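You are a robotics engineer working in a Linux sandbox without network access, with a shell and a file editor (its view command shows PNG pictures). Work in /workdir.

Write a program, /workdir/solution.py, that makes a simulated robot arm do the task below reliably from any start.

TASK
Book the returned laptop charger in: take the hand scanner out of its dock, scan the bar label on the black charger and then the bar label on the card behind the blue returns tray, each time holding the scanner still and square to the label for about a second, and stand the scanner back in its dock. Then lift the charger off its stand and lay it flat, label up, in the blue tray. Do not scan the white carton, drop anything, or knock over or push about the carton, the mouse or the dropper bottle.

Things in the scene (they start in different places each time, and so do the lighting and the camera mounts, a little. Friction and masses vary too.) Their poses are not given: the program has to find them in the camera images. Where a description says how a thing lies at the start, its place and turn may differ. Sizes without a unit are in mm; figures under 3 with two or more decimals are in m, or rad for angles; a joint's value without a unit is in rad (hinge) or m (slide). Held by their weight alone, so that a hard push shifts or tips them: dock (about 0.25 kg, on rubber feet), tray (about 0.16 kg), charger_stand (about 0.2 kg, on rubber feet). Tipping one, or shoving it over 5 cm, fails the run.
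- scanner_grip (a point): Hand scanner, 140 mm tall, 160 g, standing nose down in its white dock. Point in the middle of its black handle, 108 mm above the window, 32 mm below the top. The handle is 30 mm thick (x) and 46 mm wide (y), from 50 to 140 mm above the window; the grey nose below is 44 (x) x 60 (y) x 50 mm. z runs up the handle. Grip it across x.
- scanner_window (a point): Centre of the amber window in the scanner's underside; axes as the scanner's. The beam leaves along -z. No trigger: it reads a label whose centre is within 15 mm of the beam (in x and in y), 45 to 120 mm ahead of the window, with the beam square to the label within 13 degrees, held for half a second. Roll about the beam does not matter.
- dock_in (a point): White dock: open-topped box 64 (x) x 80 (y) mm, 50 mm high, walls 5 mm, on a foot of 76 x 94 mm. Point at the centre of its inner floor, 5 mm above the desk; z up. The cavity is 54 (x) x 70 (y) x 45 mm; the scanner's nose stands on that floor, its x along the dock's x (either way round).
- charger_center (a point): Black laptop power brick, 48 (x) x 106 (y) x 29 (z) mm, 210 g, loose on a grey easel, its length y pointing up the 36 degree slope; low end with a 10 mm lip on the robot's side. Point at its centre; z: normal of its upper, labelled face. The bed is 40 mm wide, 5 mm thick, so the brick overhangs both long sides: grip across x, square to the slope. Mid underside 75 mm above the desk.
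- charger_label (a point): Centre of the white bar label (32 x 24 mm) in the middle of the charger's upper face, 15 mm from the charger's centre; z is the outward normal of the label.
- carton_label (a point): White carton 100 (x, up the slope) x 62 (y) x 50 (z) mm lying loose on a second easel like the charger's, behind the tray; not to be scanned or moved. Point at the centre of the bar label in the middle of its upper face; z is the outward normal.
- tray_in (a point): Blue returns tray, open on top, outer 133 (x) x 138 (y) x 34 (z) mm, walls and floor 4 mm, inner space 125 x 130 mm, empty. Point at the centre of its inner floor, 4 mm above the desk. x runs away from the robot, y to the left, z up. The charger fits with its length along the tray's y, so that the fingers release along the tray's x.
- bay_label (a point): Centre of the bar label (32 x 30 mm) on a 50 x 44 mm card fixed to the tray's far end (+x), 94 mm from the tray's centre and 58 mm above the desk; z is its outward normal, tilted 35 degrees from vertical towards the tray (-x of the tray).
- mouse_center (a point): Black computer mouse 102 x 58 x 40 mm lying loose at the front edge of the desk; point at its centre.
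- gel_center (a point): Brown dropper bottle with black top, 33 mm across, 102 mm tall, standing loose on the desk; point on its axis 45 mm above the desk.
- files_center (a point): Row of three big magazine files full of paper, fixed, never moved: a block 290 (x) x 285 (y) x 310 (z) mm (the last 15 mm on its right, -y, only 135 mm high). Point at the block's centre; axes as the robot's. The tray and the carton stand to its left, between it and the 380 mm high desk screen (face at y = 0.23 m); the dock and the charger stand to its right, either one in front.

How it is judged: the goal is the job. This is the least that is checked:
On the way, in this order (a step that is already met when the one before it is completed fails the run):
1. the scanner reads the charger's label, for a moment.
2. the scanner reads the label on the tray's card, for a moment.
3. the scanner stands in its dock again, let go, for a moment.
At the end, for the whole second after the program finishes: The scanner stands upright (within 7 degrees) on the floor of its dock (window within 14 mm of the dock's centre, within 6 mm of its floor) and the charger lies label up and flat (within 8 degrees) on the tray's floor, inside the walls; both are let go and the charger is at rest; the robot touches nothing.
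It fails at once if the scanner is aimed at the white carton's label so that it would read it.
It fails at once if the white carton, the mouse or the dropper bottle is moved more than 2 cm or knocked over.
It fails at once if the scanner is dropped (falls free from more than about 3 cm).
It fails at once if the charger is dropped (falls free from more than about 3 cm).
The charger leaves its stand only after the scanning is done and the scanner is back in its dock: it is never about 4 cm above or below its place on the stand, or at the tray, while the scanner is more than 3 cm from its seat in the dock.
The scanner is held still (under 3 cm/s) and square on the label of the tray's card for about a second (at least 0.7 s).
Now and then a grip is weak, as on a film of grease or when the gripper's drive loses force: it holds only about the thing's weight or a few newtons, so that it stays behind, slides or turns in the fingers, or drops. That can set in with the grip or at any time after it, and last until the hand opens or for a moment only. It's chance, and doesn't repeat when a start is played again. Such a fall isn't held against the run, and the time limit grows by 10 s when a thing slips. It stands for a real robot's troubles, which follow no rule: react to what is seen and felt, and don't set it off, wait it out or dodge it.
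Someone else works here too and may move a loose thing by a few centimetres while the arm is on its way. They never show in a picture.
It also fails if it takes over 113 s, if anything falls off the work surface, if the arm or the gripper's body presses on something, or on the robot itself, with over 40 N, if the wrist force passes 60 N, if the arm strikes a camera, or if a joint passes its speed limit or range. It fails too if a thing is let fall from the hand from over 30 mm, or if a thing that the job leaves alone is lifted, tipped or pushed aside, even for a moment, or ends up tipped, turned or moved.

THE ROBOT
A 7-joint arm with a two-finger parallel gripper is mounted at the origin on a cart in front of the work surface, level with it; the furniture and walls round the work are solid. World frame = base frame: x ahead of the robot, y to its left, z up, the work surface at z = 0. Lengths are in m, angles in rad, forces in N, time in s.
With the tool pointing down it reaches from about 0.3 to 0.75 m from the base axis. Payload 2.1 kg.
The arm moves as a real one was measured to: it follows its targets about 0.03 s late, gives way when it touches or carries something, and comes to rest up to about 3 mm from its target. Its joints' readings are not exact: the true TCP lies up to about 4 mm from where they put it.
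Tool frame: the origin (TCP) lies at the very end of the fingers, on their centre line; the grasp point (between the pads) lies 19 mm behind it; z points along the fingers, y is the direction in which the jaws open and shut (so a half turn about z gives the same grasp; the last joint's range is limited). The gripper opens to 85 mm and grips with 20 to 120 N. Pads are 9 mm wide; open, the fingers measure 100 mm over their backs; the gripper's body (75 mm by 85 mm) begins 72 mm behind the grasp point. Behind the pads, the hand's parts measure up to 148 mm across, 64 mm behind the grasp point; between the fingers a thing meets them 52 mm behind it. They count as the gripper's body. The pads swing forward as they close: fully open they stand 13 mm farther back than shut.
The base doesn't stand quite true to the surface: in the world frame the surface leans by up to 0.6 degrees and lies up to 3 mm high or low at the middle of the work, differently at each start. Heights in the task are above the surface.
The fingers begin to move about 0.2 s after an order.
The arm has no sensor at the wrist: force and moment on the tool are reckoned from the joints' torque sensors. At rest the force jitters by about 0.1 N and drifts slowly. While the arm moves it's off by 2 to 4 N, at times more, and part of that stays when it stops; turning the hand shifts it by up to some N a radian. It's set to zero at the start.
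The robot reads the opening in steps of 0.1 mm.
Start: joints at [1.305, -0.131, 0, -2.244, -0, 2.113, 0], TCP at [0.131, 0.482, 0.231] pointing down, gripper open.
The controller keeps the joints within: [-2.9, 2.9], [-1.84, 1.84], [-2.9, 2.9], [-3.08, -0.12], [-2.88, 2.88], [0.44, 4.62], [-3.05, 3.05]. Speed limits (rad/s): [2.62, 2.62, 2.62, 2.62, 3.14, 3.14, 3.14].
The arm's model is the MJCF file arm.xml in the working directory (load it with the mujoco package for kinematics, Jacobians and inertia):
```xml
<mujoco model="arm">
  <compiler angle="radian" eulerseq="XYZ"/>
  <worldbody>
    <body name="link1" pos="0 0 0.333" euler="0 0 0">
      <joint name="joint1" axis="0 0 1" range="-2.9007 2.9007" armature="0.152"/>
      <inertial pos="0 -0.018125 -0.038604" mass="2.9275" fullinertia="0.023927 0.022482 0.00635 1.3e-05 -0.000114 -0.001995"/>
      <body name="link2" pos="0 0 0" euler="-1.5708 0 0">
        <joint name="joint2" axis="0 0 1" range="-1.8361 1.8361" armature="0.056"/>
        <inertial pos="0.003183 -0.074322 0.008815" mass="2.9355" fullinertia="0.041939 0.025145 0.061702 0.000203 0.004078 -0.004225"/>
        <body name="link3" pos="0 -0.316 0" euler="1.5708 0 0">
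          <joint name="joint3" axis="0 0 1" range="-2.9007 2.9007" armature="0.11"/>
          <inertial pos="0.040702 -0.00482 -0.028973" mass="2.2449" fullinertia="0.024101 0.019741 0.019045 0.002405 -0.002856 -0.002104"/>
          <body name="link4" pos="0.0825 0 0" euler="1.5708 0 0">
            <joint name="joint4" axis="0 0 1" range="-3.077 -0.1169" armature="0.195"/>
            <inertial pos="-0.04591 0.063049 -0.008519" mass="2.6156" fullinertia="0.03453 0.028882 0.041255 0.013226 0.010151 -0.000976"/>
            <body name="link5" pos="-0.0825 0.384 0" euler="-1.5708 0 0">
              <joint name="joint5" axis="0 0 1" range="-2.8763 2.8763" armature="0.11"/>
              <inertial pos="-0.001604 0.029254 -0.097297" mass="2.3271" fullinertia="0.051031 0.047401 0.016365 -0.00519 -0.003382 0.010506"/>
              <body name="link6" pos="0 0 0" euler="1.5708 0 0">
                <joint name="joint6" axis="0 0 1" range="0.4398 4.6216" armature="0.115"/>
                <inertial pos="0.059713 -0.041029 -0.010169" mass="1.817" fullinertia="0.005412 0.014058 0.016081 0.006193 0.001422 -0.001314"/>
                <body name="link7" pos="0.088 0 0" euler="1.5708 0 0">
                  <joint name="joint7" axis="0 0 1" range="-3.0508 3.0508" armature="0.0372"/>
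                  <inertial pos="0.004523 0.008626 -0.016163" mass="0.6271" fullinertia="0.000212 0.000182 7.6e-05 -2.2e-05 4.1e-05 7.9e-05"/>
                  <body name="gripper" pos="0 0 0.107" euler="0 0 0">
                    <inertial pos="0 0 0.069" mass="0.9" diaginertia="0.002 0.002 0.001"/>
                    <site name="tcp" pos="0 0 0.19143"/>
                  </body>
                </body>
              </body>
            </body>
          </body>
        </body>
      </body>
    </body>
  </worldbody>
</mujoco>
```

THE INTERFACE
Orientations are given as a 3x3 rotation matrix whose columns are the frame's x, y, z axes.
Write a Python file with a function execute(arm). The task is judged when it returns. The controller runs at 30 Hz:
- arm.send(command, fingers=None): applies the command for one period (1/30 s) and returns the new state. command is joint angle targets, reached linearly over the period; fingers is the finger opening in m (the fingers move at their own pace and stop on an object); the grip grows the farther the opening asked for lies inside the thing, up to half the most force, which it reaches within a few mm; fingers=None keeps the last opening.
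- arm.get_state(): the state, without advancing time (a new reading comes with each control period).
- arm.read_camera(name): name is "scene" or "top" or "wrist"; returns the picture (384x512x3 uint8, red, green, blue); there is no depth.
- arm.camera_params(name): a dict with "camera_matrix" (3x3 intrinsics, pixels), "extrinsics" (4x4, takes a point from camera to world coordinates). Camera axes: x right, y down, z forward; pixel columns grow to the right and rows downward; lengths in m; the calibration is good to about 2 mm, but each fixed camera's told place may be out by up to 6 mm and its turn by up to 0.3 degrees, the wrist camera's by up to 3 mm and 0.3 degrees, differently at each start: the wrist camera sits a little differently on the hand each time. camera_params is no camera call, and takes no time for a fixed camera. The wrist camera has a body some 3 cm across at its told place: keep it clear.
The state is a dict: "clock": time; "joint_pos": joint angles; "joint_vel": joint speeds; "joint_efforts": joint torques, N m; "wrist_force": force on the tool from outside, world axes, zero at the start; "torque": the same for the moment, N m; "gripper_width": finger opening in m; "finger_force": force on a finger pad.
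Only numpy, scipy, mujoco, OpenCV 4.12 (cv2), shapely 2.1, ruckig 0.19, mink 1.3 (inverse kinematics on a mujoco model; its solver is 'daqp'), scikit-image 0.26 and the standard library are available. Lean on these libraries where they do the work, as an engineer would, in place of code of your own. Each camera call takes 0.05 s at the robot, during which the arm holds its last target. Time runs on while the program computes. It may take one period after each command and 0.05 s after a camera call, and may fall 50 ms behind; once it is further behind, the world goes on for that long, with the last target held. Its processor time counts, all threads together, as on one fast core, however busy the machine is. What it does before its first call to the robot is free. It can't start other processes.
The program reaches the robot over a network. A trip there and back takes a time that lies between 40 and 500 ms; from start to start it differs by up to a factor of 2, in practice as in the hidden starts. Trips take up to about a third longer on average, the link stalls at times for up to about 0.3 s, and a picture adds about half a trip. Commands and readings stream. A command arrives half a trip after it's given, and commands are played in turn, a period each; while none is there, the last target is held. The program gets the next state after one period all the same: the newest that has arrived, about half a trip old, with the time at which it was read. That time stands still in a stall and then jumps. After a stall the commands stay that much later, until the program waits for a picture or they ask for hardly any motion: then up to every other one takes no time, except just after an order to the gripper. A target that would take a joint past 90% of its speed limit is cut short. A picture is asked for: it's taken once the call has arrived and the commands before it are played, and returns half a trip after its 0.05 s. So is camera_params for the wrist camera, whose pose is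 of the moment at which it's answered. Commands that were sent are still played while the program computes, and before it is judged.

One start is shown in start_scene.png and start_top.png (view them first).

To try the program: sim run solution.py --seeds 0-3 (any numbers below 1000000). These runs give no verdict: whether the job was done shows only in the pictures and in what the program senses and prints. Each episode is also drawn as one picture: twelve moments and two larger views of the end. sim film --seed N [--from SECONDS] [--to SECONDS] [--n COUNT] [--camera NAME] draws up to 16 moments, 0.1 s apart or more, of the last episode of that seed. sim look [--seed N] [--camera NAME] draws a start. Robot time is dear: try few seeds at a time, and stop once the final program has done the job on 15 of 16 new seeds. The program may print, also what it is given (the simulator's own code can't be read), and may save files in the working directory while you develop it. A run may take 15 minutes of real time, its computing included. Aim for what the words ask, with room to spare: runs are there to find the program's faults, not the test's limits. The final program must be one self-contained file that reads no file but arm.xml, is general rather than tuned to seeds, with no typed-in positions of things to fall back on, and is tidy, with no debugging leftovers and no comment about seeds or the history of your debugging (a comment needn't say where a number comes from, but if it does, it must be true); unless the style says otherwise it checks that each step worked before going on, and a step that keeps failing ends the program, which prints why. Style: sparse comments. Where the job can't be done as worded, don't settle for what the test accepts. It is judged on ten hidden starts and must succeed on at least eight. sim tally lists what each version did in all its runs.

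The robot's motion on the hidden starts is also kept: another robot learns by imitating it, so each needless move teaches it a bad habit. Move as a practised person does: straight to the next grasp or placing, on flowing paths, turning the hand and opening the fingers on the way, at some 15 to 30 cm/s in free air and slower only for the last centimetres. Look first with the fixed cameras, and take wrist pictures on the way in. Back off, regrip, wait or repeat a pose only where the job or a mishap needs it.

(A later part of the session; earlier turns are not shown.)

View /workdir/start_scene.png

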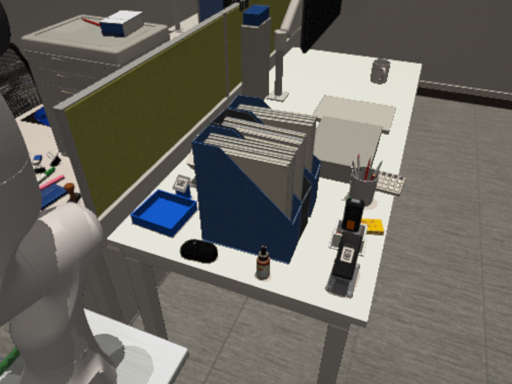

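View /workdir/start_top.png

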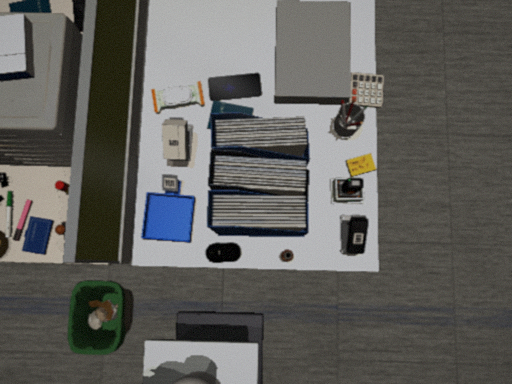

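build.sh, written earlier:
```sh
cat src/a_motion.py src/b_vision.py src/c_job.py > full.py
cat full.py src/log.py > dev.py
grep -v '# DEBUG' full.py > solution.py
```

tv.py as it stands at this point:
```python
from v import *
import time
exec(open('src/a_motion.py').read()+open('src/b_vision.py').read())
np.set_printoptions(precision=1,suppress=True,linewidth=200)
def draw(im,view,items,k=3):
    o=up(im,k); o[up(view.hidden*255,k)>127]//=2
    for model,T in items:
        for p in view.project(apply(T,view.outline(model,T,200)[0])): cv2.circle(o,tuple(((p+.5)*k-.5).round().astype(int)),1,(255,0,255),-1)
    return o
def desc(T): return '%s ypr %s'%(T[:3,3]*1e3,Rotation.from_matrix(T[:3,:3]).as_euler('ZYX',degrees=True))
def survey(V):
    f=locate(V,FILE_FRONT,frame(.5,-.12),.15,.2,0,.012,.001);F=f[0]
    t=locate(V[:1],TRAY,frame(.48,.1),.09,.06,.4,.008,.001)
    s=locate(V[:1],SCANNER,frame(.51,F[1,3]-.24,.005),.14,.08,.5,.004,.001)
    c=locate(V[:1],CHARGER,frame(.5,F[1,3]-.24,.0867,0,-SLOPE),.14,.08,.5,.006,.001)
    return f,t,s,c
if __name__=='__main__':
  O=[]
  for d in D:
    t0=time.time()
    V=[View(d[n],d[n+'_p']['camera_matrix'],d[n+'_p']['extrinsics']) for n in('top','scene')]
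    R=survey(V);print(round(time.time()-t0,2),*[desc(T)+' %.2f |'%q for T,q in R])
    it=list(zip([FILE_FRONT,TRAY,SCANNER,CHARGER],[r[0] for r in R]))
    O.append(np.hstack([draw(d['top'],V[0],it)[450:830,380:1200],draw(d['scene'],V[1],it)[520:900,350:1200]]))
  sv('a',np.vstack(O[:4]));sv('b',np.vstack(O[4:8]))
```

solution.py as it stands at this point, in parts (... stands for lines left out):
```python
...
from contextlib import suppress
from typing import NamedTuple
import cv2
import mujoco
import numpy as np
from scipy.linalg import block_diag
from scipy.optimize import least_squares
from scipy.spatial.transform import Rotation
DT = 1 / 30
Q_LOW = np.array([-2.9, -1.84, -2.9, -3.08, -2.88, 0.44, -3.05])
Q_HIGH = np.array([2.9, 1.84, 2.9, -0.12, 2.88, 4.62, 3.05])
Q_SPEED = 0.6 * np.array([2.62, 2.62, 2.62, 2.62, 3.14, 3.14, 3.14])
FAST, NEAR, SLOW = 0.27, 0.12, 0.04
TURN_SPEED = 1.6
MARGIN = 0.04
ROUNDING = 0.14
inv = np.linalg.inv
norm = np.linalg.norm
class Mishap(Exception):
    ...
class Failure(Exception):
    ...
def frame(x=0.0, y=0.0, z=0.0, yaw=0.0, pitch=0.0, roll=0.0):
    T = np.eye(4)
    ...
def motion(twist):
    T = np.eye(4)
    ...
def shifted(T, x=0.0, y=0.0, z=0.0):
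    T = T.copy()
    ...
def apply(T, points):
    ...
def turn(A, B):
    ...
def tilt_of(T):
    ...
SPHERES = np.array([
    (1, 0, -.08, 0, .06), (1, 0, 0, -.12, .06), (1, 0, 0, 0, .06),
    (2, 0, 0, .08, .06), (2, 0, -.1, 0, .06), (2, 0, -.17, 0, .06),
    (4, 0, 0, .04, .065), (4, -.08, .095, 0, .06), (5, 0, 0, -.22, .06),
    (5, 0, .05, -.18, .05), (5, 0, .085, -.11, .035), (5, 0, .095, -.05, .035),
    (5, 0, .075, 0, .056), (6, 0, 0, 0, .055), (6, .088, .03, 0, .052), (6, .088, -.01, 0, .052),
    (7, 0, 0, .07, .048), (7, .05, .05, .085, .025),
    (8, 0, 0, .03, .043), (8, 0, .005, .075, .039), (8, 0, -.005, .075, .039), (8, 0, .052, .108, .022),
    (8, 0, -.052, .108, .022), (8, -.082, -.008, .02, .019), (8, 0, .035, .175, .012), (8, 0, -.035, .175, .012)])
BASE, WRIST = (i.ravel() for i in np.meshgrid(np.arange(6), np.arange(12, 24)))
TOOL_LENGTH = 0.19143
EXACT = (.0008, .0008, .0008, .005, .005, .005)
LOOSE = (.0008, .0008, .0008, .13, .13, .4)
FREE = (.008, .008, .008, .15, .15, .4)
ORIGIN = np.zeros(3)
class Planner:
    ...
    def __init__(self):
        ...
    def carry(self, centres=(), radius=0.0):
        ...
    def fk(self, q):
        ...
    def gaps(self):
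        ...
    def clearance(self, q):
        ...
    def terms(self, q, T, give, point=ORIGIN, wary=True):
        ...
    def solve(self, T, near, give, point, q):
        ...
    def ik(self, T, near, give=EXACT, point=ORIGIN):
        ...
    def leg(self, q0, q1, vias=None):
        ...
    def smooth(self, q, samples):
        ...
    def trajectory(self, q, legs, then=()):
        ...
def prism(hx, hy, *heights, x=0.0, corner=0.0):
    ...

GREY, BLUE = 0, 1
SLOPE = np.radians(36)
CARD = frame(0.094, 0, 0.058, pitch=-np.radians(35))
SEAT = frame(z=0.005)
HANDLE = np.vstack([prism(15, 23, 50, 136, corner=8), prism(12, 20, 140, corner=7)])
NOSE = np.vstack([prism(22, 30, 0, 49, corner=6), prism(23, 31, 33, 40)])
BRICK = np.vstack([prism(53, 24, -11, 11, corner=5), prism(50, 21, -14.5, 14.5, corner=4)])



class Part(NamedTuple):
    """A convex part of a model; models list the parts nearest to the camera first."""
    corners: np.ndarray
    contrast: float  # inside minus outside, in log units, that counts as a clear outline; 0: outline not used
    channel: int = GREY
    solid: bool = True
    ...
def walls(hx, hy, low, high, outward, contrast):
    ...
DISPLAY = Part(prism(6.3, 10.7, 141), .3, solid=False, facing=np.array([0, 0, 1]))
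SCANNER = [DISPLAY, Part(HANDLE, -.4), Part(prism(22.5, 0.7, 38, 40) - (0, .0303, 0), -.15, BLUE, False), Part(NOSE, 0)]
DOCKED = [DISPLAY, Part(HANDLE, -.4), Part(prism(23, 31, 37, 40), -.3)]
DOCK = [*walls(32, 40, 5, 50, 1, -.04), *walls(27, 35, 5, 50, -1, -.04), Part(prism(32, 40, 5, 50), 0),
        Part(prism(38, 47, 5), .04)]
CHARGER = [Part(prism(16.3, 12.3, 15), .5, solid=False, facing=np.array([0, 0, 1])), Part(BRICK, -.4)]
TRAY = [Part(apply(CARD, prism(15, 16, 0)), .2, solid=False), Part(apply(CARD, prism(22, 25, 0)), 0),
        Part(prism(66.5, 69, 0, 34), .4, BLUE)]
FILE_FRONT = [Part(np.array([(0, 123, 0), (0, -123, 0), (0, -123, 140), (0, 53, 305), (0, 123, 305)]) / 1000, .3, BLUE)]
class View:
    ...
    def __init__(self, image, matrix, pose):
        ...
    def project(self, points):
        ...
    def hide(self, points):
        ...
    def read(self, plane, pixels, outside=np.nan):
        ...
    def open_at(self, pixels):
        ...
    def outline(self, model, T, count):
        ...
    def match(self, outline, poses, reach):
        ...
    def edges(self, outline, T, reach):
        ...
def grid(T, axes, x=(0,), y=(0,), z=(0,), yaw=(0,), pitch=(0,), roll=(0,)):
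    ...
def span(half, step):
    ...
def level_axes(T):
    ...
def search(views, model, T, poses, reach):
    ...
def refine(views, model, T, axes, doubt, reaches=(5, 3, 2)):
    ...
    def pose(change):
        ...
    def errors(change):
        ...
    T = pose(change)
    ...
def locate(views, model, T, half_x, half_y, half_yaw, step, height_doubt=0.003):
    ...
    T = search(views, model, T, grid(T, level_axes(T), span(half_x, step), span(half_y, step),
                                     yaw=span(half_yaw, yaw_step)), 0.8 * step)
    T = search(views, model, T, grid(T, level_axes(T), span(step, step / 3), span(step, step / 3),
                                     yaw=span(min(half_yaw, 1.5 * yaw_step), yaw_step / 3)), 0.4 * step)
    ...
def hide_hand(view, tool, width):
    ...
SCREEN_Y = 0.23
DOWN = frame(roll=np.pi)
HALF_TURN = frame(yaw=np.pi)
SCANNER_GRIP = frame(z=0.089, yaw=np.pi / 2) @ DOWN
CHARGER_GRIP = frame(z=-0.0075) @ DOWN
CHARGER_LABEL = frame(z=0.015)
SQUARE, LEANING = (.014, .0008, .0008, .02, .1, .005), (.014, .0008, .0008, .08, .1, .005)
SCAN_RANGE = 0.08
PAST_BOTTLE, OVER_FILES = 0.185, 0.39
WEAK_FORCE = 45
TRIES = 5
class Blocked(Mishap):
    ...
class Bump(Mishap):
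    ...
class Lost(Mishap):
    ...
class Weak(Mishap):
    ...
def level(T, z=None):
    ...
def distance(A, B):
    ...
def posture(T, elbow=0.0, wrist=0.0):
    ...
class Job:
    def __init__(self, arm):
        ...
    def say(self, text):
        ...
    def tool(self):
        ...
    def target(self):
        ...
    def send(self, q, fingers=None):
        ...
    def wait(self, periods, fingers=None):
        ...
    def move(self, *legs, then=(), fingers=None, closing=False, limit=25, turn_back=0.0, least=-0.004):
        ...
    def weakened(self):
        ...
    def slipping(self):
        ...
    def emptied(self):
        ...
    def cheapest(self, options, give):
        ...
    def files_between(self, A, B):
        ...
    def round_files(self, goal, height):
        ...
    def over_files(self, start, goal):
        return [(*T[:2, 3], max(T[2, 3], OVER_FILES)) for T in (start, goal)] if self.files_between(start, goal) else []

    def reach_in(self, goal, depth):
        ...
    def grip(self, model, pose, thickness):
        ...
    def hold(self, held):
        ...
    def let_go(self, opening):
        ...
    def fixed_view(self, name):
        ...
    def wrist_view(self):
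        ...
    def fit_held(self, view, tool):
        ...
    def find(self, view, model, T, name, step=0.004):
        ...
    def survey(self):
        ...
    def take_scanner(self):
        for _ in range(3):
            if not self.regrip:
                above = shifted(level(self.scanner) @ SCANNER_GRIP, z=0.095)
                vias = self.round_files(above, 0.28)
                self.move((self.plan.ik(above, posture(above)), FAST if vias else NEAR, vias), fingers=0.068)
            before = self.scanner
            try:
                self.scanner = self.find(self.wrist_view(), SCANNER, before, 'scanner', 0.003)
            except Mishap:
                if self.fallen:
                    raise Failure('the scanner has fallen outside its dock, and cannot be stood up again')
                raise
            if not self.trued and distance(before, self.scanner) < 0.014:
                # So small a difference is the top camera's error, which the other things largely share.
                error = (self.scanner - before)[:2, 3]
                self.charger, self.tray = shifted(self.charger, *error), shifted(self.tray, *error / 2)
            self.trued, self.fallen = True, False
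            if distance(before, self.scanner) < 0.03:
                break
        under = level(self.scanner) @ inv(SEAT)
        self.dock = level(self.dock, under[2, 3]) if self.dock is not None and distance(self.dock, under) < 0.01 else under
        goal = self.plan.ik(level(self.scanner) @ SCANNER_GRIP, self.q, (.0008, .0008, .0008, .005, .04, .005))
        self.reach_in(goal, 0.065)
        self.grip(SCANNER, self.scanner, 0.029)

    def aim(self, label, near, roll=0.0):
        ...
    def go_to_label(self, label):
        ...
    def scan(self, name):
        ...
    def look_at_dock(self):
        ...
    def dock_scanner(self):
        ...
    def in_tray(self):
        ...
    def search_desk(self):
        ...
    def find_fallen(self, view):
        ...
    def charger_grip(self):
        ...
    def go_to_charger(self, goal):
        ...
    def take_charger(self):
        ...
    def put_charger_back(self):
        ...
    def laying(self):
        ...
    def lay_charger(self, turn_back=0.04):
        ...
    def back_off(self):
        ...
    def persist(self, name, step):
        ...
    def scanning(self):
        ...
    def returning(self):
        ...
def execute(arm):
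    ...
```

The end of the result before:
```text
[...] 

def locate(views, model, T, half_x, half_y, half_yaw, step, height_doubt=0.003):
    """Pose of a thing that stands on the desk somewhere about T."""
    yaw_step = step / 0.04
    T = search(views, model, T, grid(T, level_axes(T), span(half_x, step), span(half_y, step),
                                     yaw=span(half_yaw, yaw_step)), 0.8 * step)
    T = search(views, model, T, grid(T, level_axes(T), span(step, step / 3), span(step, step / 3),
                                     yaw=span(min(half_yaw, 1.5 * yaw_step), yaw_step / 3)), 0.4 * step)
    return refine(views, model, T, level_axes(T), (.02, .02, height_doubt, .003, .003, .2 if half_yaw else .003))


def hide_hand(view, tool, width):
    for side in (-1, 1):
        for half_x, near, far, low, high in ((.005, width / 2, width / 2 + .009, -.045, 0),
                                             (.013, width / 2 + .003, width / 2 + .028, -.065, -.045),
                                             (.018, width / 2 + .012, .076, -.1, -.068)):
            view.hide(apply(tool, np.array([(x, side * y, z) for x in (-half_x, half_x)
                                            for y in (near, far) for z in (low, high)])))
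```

```bash
cd /workdir && python - <<'E'
p='src/c_job.py'; s=open(p).read()
s=s.replace("""        self.dock = level(self.dock, under[2, 3]) if self.dock is not None and distance(self.dock, under) < 0.01 else under
""","""        unmoved = self.dock is not None and distance(self.dock, under) < 0.01
        self.dock = level(self.dock, under[2, 3]) if unmoved else under
""")
s=s.replace("""        return [(*T[:2, 3], max(T[2, 3], OVER_FILES)) for T in (start, goal)] if self.files_between(start, goal) else []
""","""        if not self.files_between(start, goal):
            return []
        return [(*T[:2, 3], max(T[2, 3], OVER_FILES)) for T in (start, goal)]
""")
open(p,'w').write(s)
p='src/b_vision.py'; s=open(p).read()
s=s.replace("corner=4)])\n\n\n\nclass","corner=4)])\n\n\nclass")
open(p,'w').write(s)
E
sh build.sh; awk 'length>120{print FILENAME": "FNR": "length}' solution.py; python -m pyflakes solution.py 2>&1 | head; grep -n '#' solution.py; wc -l solution.py; md5sum solution.py; sim run solution.py --seeds 100-103
```

```text
64:# ---------------------------------------------------------------- motion
66:# Spheres that stand in for the arm: body, centre in the body's frame, radius.
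175:        # The hand leans the short way, and twists the way that the joints' ranges call for.
222:# ---------------------------------------------------------------- vision
244:    contrast: float  # inside minus outside, in log units, that counts as a clear outline; 0: outline not used
247:    facing: np.ndarray = None  # normal of a face that shows from one side only
437:# ---------------------------------------------------------------- the job
500:    # ------------------------------------------------------------ moving
593:        # The pads have turned the thing square to themselves.
612:    # ------------------------------------------------------------ seeing
674:    # ------------------------------------------------------------ the scanner
690:                # So small a difference is the top camera's error, which the other things largely share.
731:                # The scanner may hide it: look past it from the side.
783:    # ------------------------------------------------------------ the charger
804:            # Seen at the wrong height: slide it along the camera's line of sight to the right one.
839:            del self.plan.boxes['scanner']  # the fingers are still round it
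926:    # ------------------------------------------------------------ the whole
996 solution.py
070fd31f7cb64ed8130f4044a076590f  solution.py
seed 100: ran (39.16 s, 1.3 s of it while the program computed)
  peaks (forces smoothed over 0.04 s; joint_speed as a share of its limit): {'wrist_N': 7.32, 'joint_speed': 0.66}
  printed:
     37.6 s: done
seed 101: ran (36.45 s, 1.05 s of it while the program computed)
  peaks (forces smoothed over 0.04 s; joint_speed as a share of its limit): {'wrist_N': 7.36, 'joint_speed': 0.64}
  printed:
     35.0 s: done
seed 102: ran (38.69 s, 1.13 s of it while the program computed)
  peaks (forces smoothed over 0.04 s; joint_speed as a share of its limit): {'wrist_N': 9.21, 'joint_speed': 0.63}; upsets: ['tray was moved 26 mm at 14.7 s']
  printed:
     37.1 s: done
seed 103: ran (37.8 s, 1.16 s of it while the program computed)
  peaks (forces smoothed over 0.04 s; joint_speed as a share of its limit): {'wrist_N': 6.18, 'joint_speed': 0.56}; upsets: ['tray was moved 18 mm at 14.5 s']
  printed:
     36.3 s: done
seed 100 drawn, picture: /workdir/pics/film_41_100.png
seed 101 drawn, picture: /workdir/pics/film_41_101.png
seed 102 drawn, picture: /workdir/pics/film_41_102.png
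seed 103 drawn, picture: /workdir/pics/film_41_103.png
4 run
```

View /workdir/pics/film_41_100.png

View /workdir/pics/film_41_101.png

View /workdir/pics/film_41_102.png

View /workdir/pics/film_41_103.png

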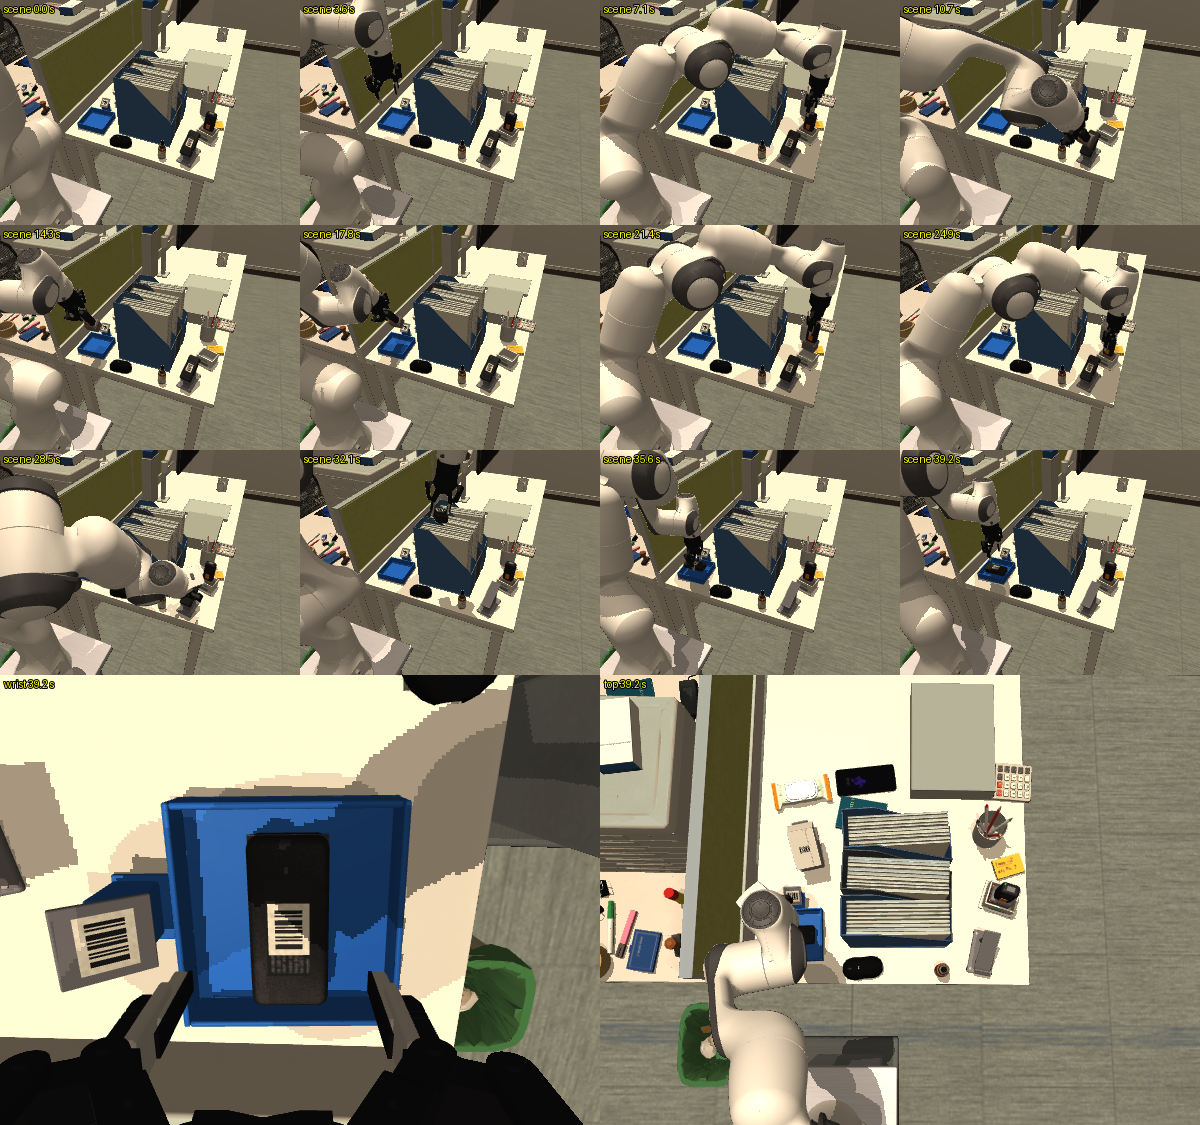

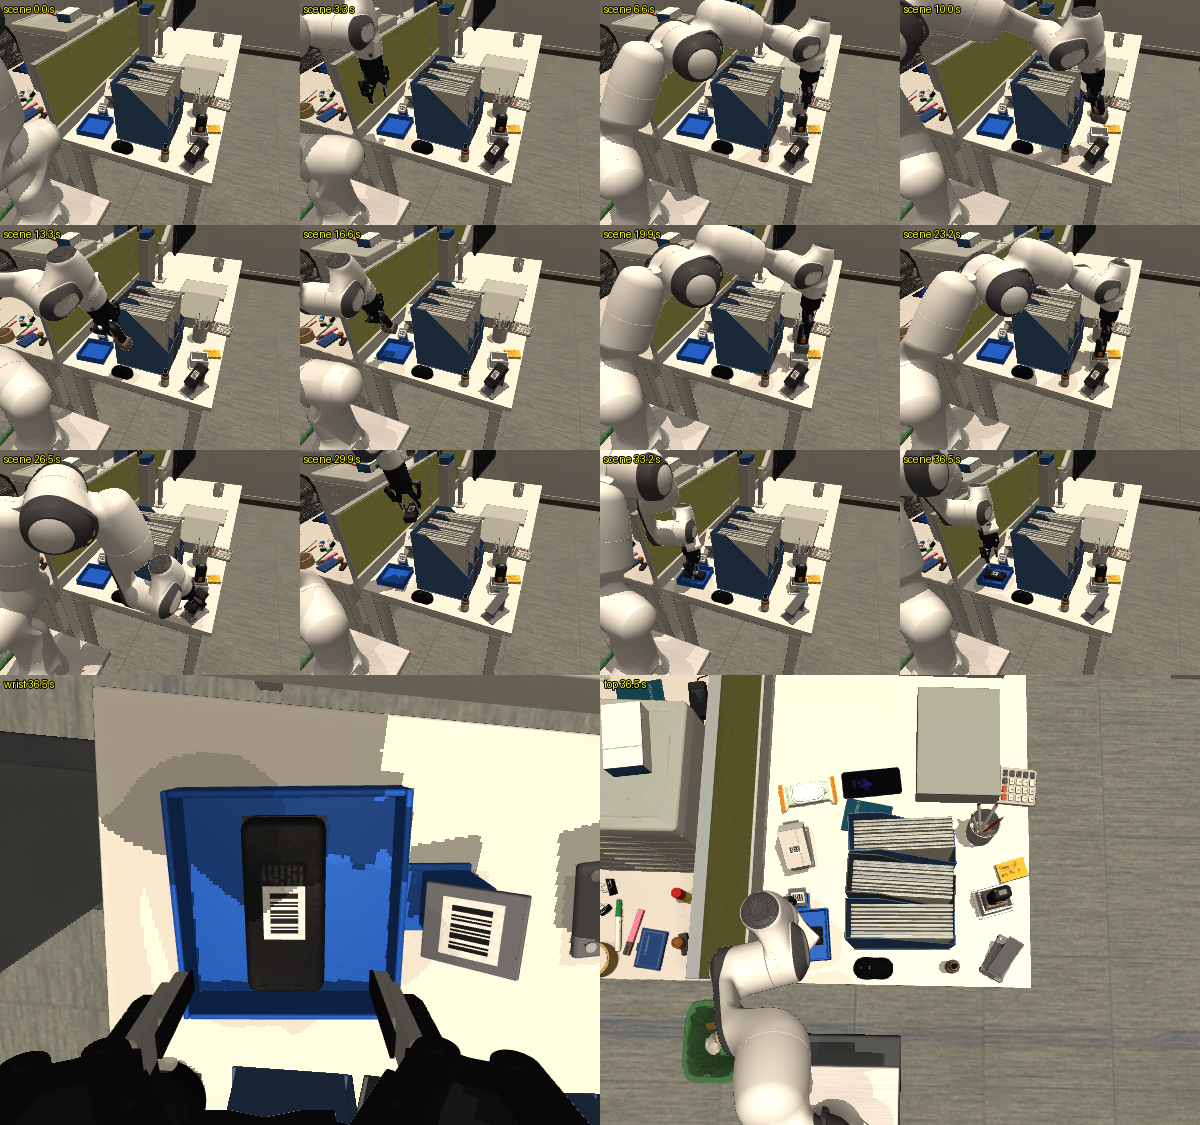

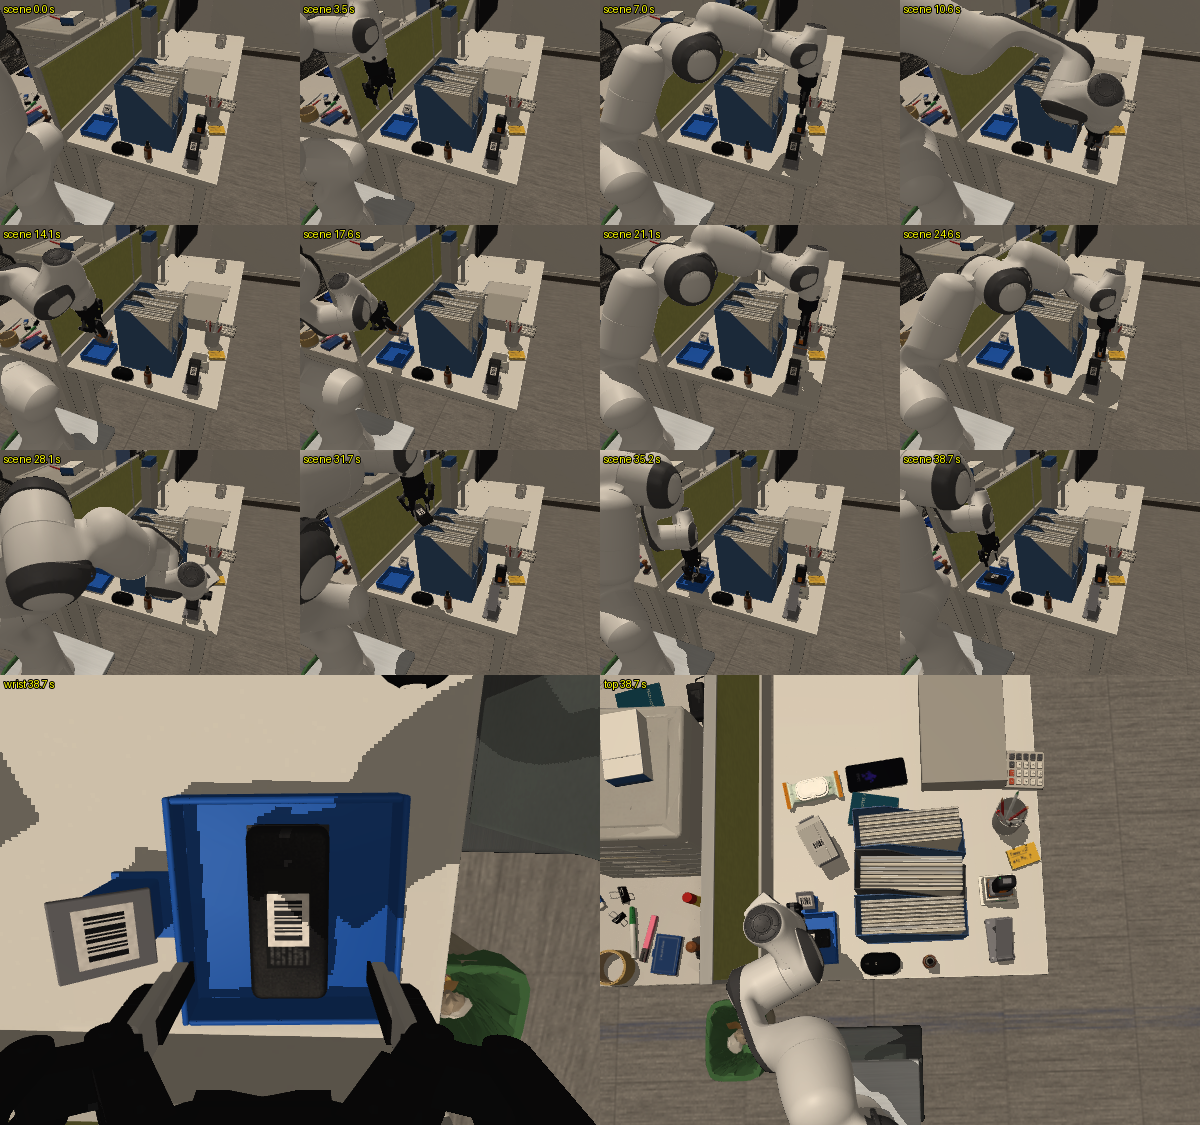

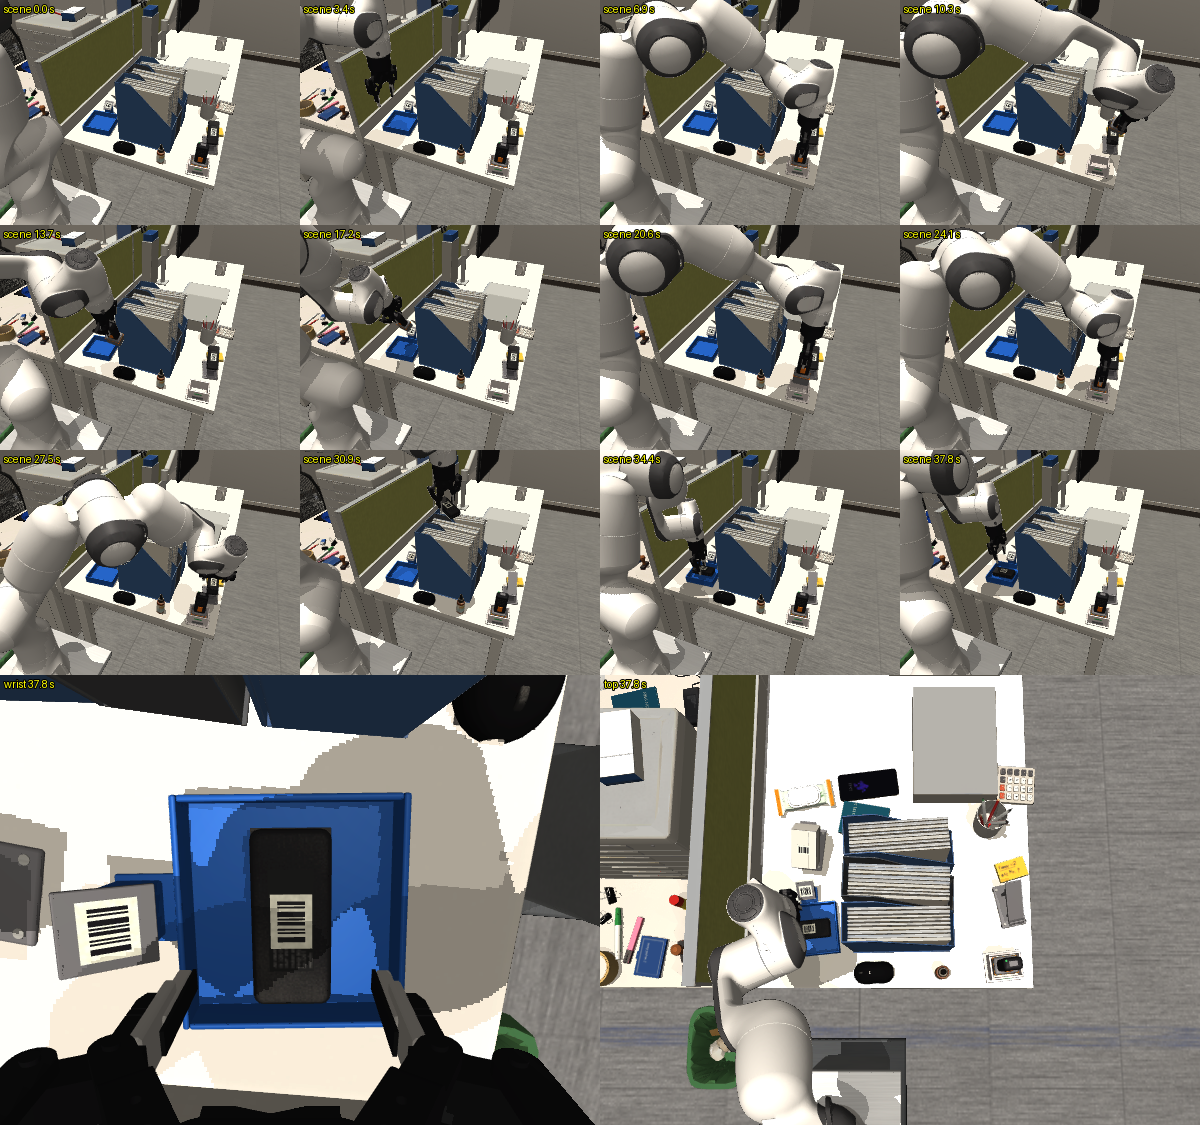

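```bash
cd /workdir && sim run solution.py --seeds 104-109
```

```text
seed 104: ran (38.4 s, 1.42 s of it while the program computed)
  peaks (forces smoothed over 0.04 s; joint_speed as a share of its limit): {'wrist_N': 8.72, 'joint_speed': 0.62}
  printed:
     27.8 s: returning the charger: the grip went weak
     36.9 s: done
seed 105: ran (37.97 s, 1.27 s of it while the program computed)
  peaks (forces smoothed over 0.04 s; joint_speed as a share of its limit): {'wrist_N': 6.26, 'joint_speed': 0.54}; upsets: ['tray was moved 29 mm at 14.6 s']
  printed:
     36.4 s: done
seed 106: ran (35.64 s, 1.32 s of it while the program computed)
  peaks (forces smoothed over 0.04 s; joint_speed as a share of its limit): {'wrist_N': 5.42, 'joint_speed': 0.6}
  printed:
     34.1 s: done
seed 107: ran (41.85 s, 1.36 s of it while the program computed)
  peaks (forces smoothed over 0.04 s; joint_speed as a share of its limit): {'wrist_N': 7.6, 'joint_speed': 0.48}
  printed:
     30.4 s: returning the charger: the grip went weak
     40.3 s: done
seed 108: ran (38.9 s, 1.22 s of it while the program computed)
  peaks (forces smoothed over 0.04 s; joint_speed as a share of its limit): {'wrist_N': 9.75, 'joint_speed': 0.46}; upsets: ['tray was moved 27 mm at 15.7 s']
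  printed:
     37.4 s: done
seed 109: ran (40.17 s, 1.08 s of it while the program computed)
  peaks (forces smoothed over 0.04 s; joint_speed as a share of its limit): {'wrist_N': 6.08, 'joint_speed': 0.47}
  printed:
     36.0 s: returning the charger: the charger does not lie flat in the tray
     38.7 s: done
seed 104 drawn, picture: /workdir/pics/film_47_104.png
seed 105 drawn, picture: /workdir/pics/film_47_105.png
seed 106 drawn, picture: /workdir/pics/film_47_106.png
seed 107 drawn, picture: /workdir/pics/film_47_107.png
seed 108 drawn, picture: /workdir/pics/film_47_108.png
seed 109 drawn, picture: /workdir/pics/film_47_109.png
6 run
```

View /workdir/pics/film_47_109.png

View /workdir/pics/film_47_104.png

View /workdir/pics/film_47_107.png

```bash
cd /workdir && sim film --seed 109 --from 32 --to 39.5 --n 16 --camera wrist
```

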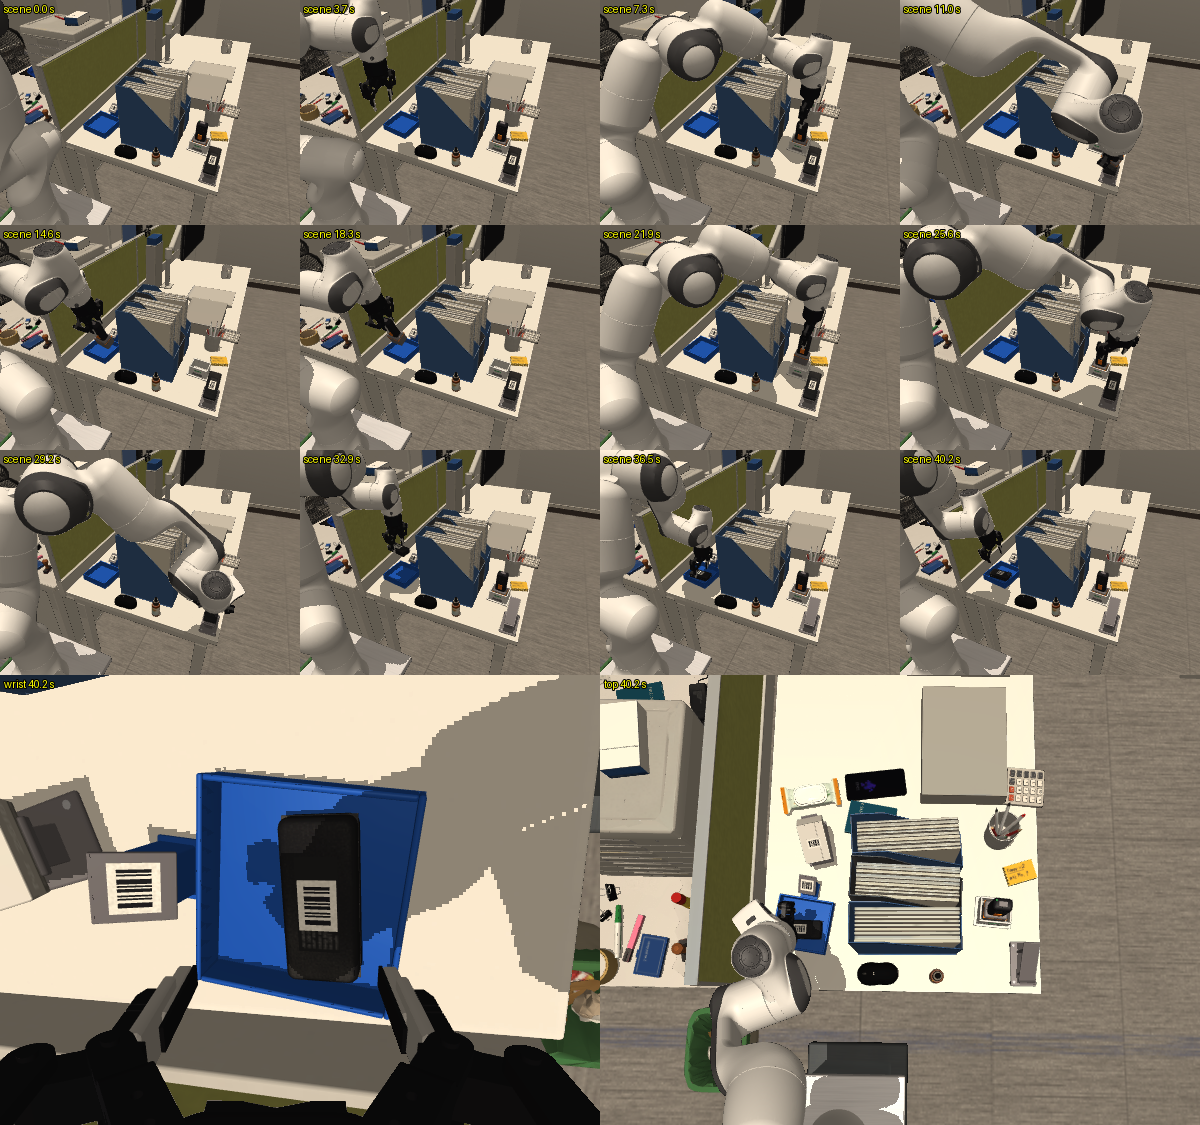

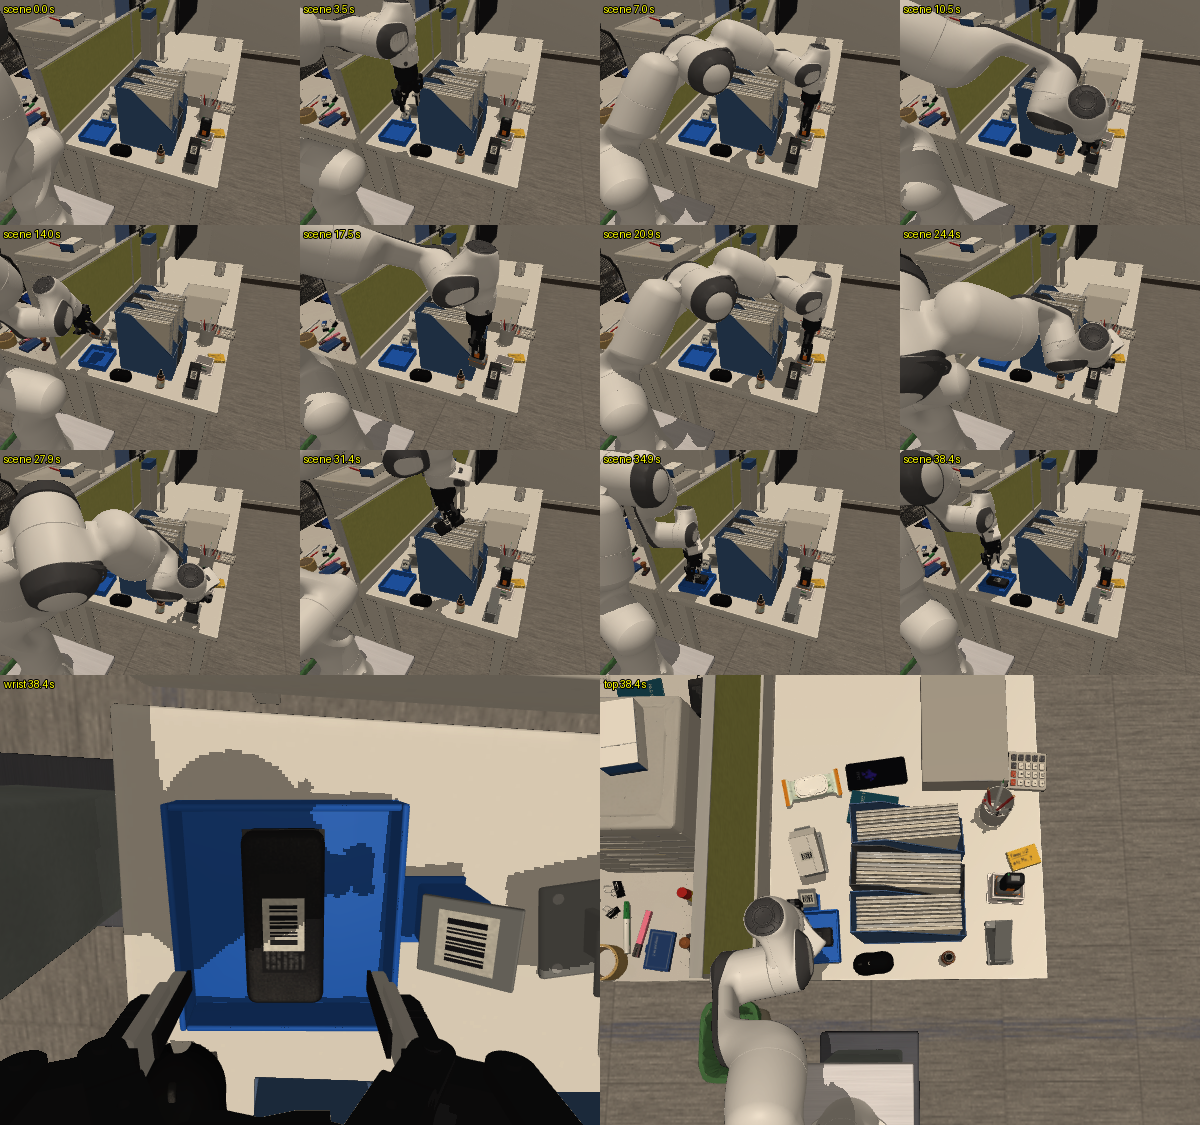

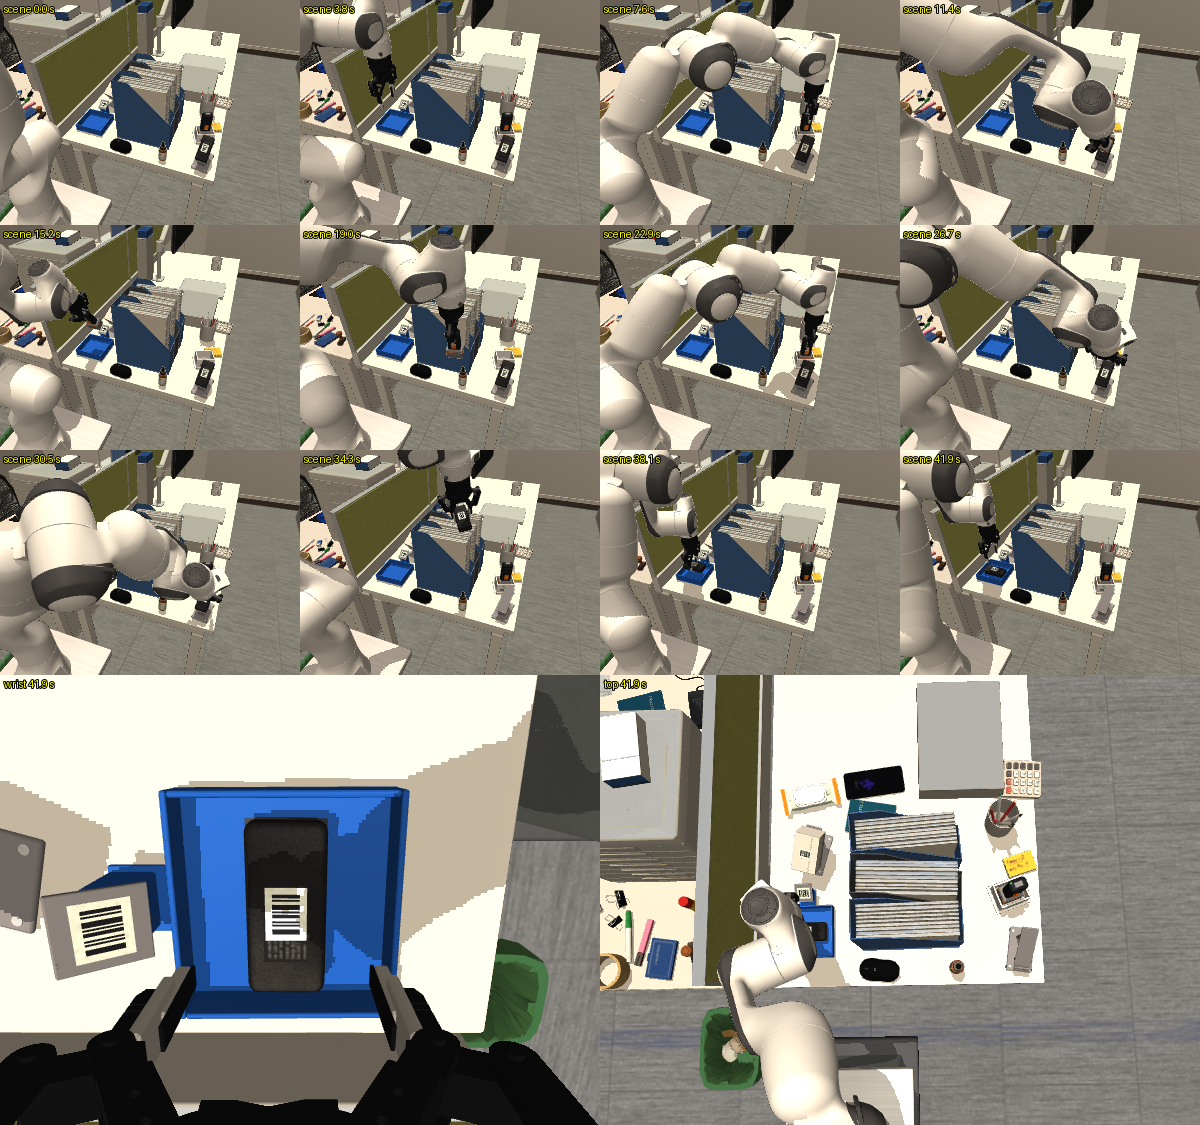

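```text
picture: /workdir/pics/part_2_109.png
```

View /workdir/pics/part_2_109.png

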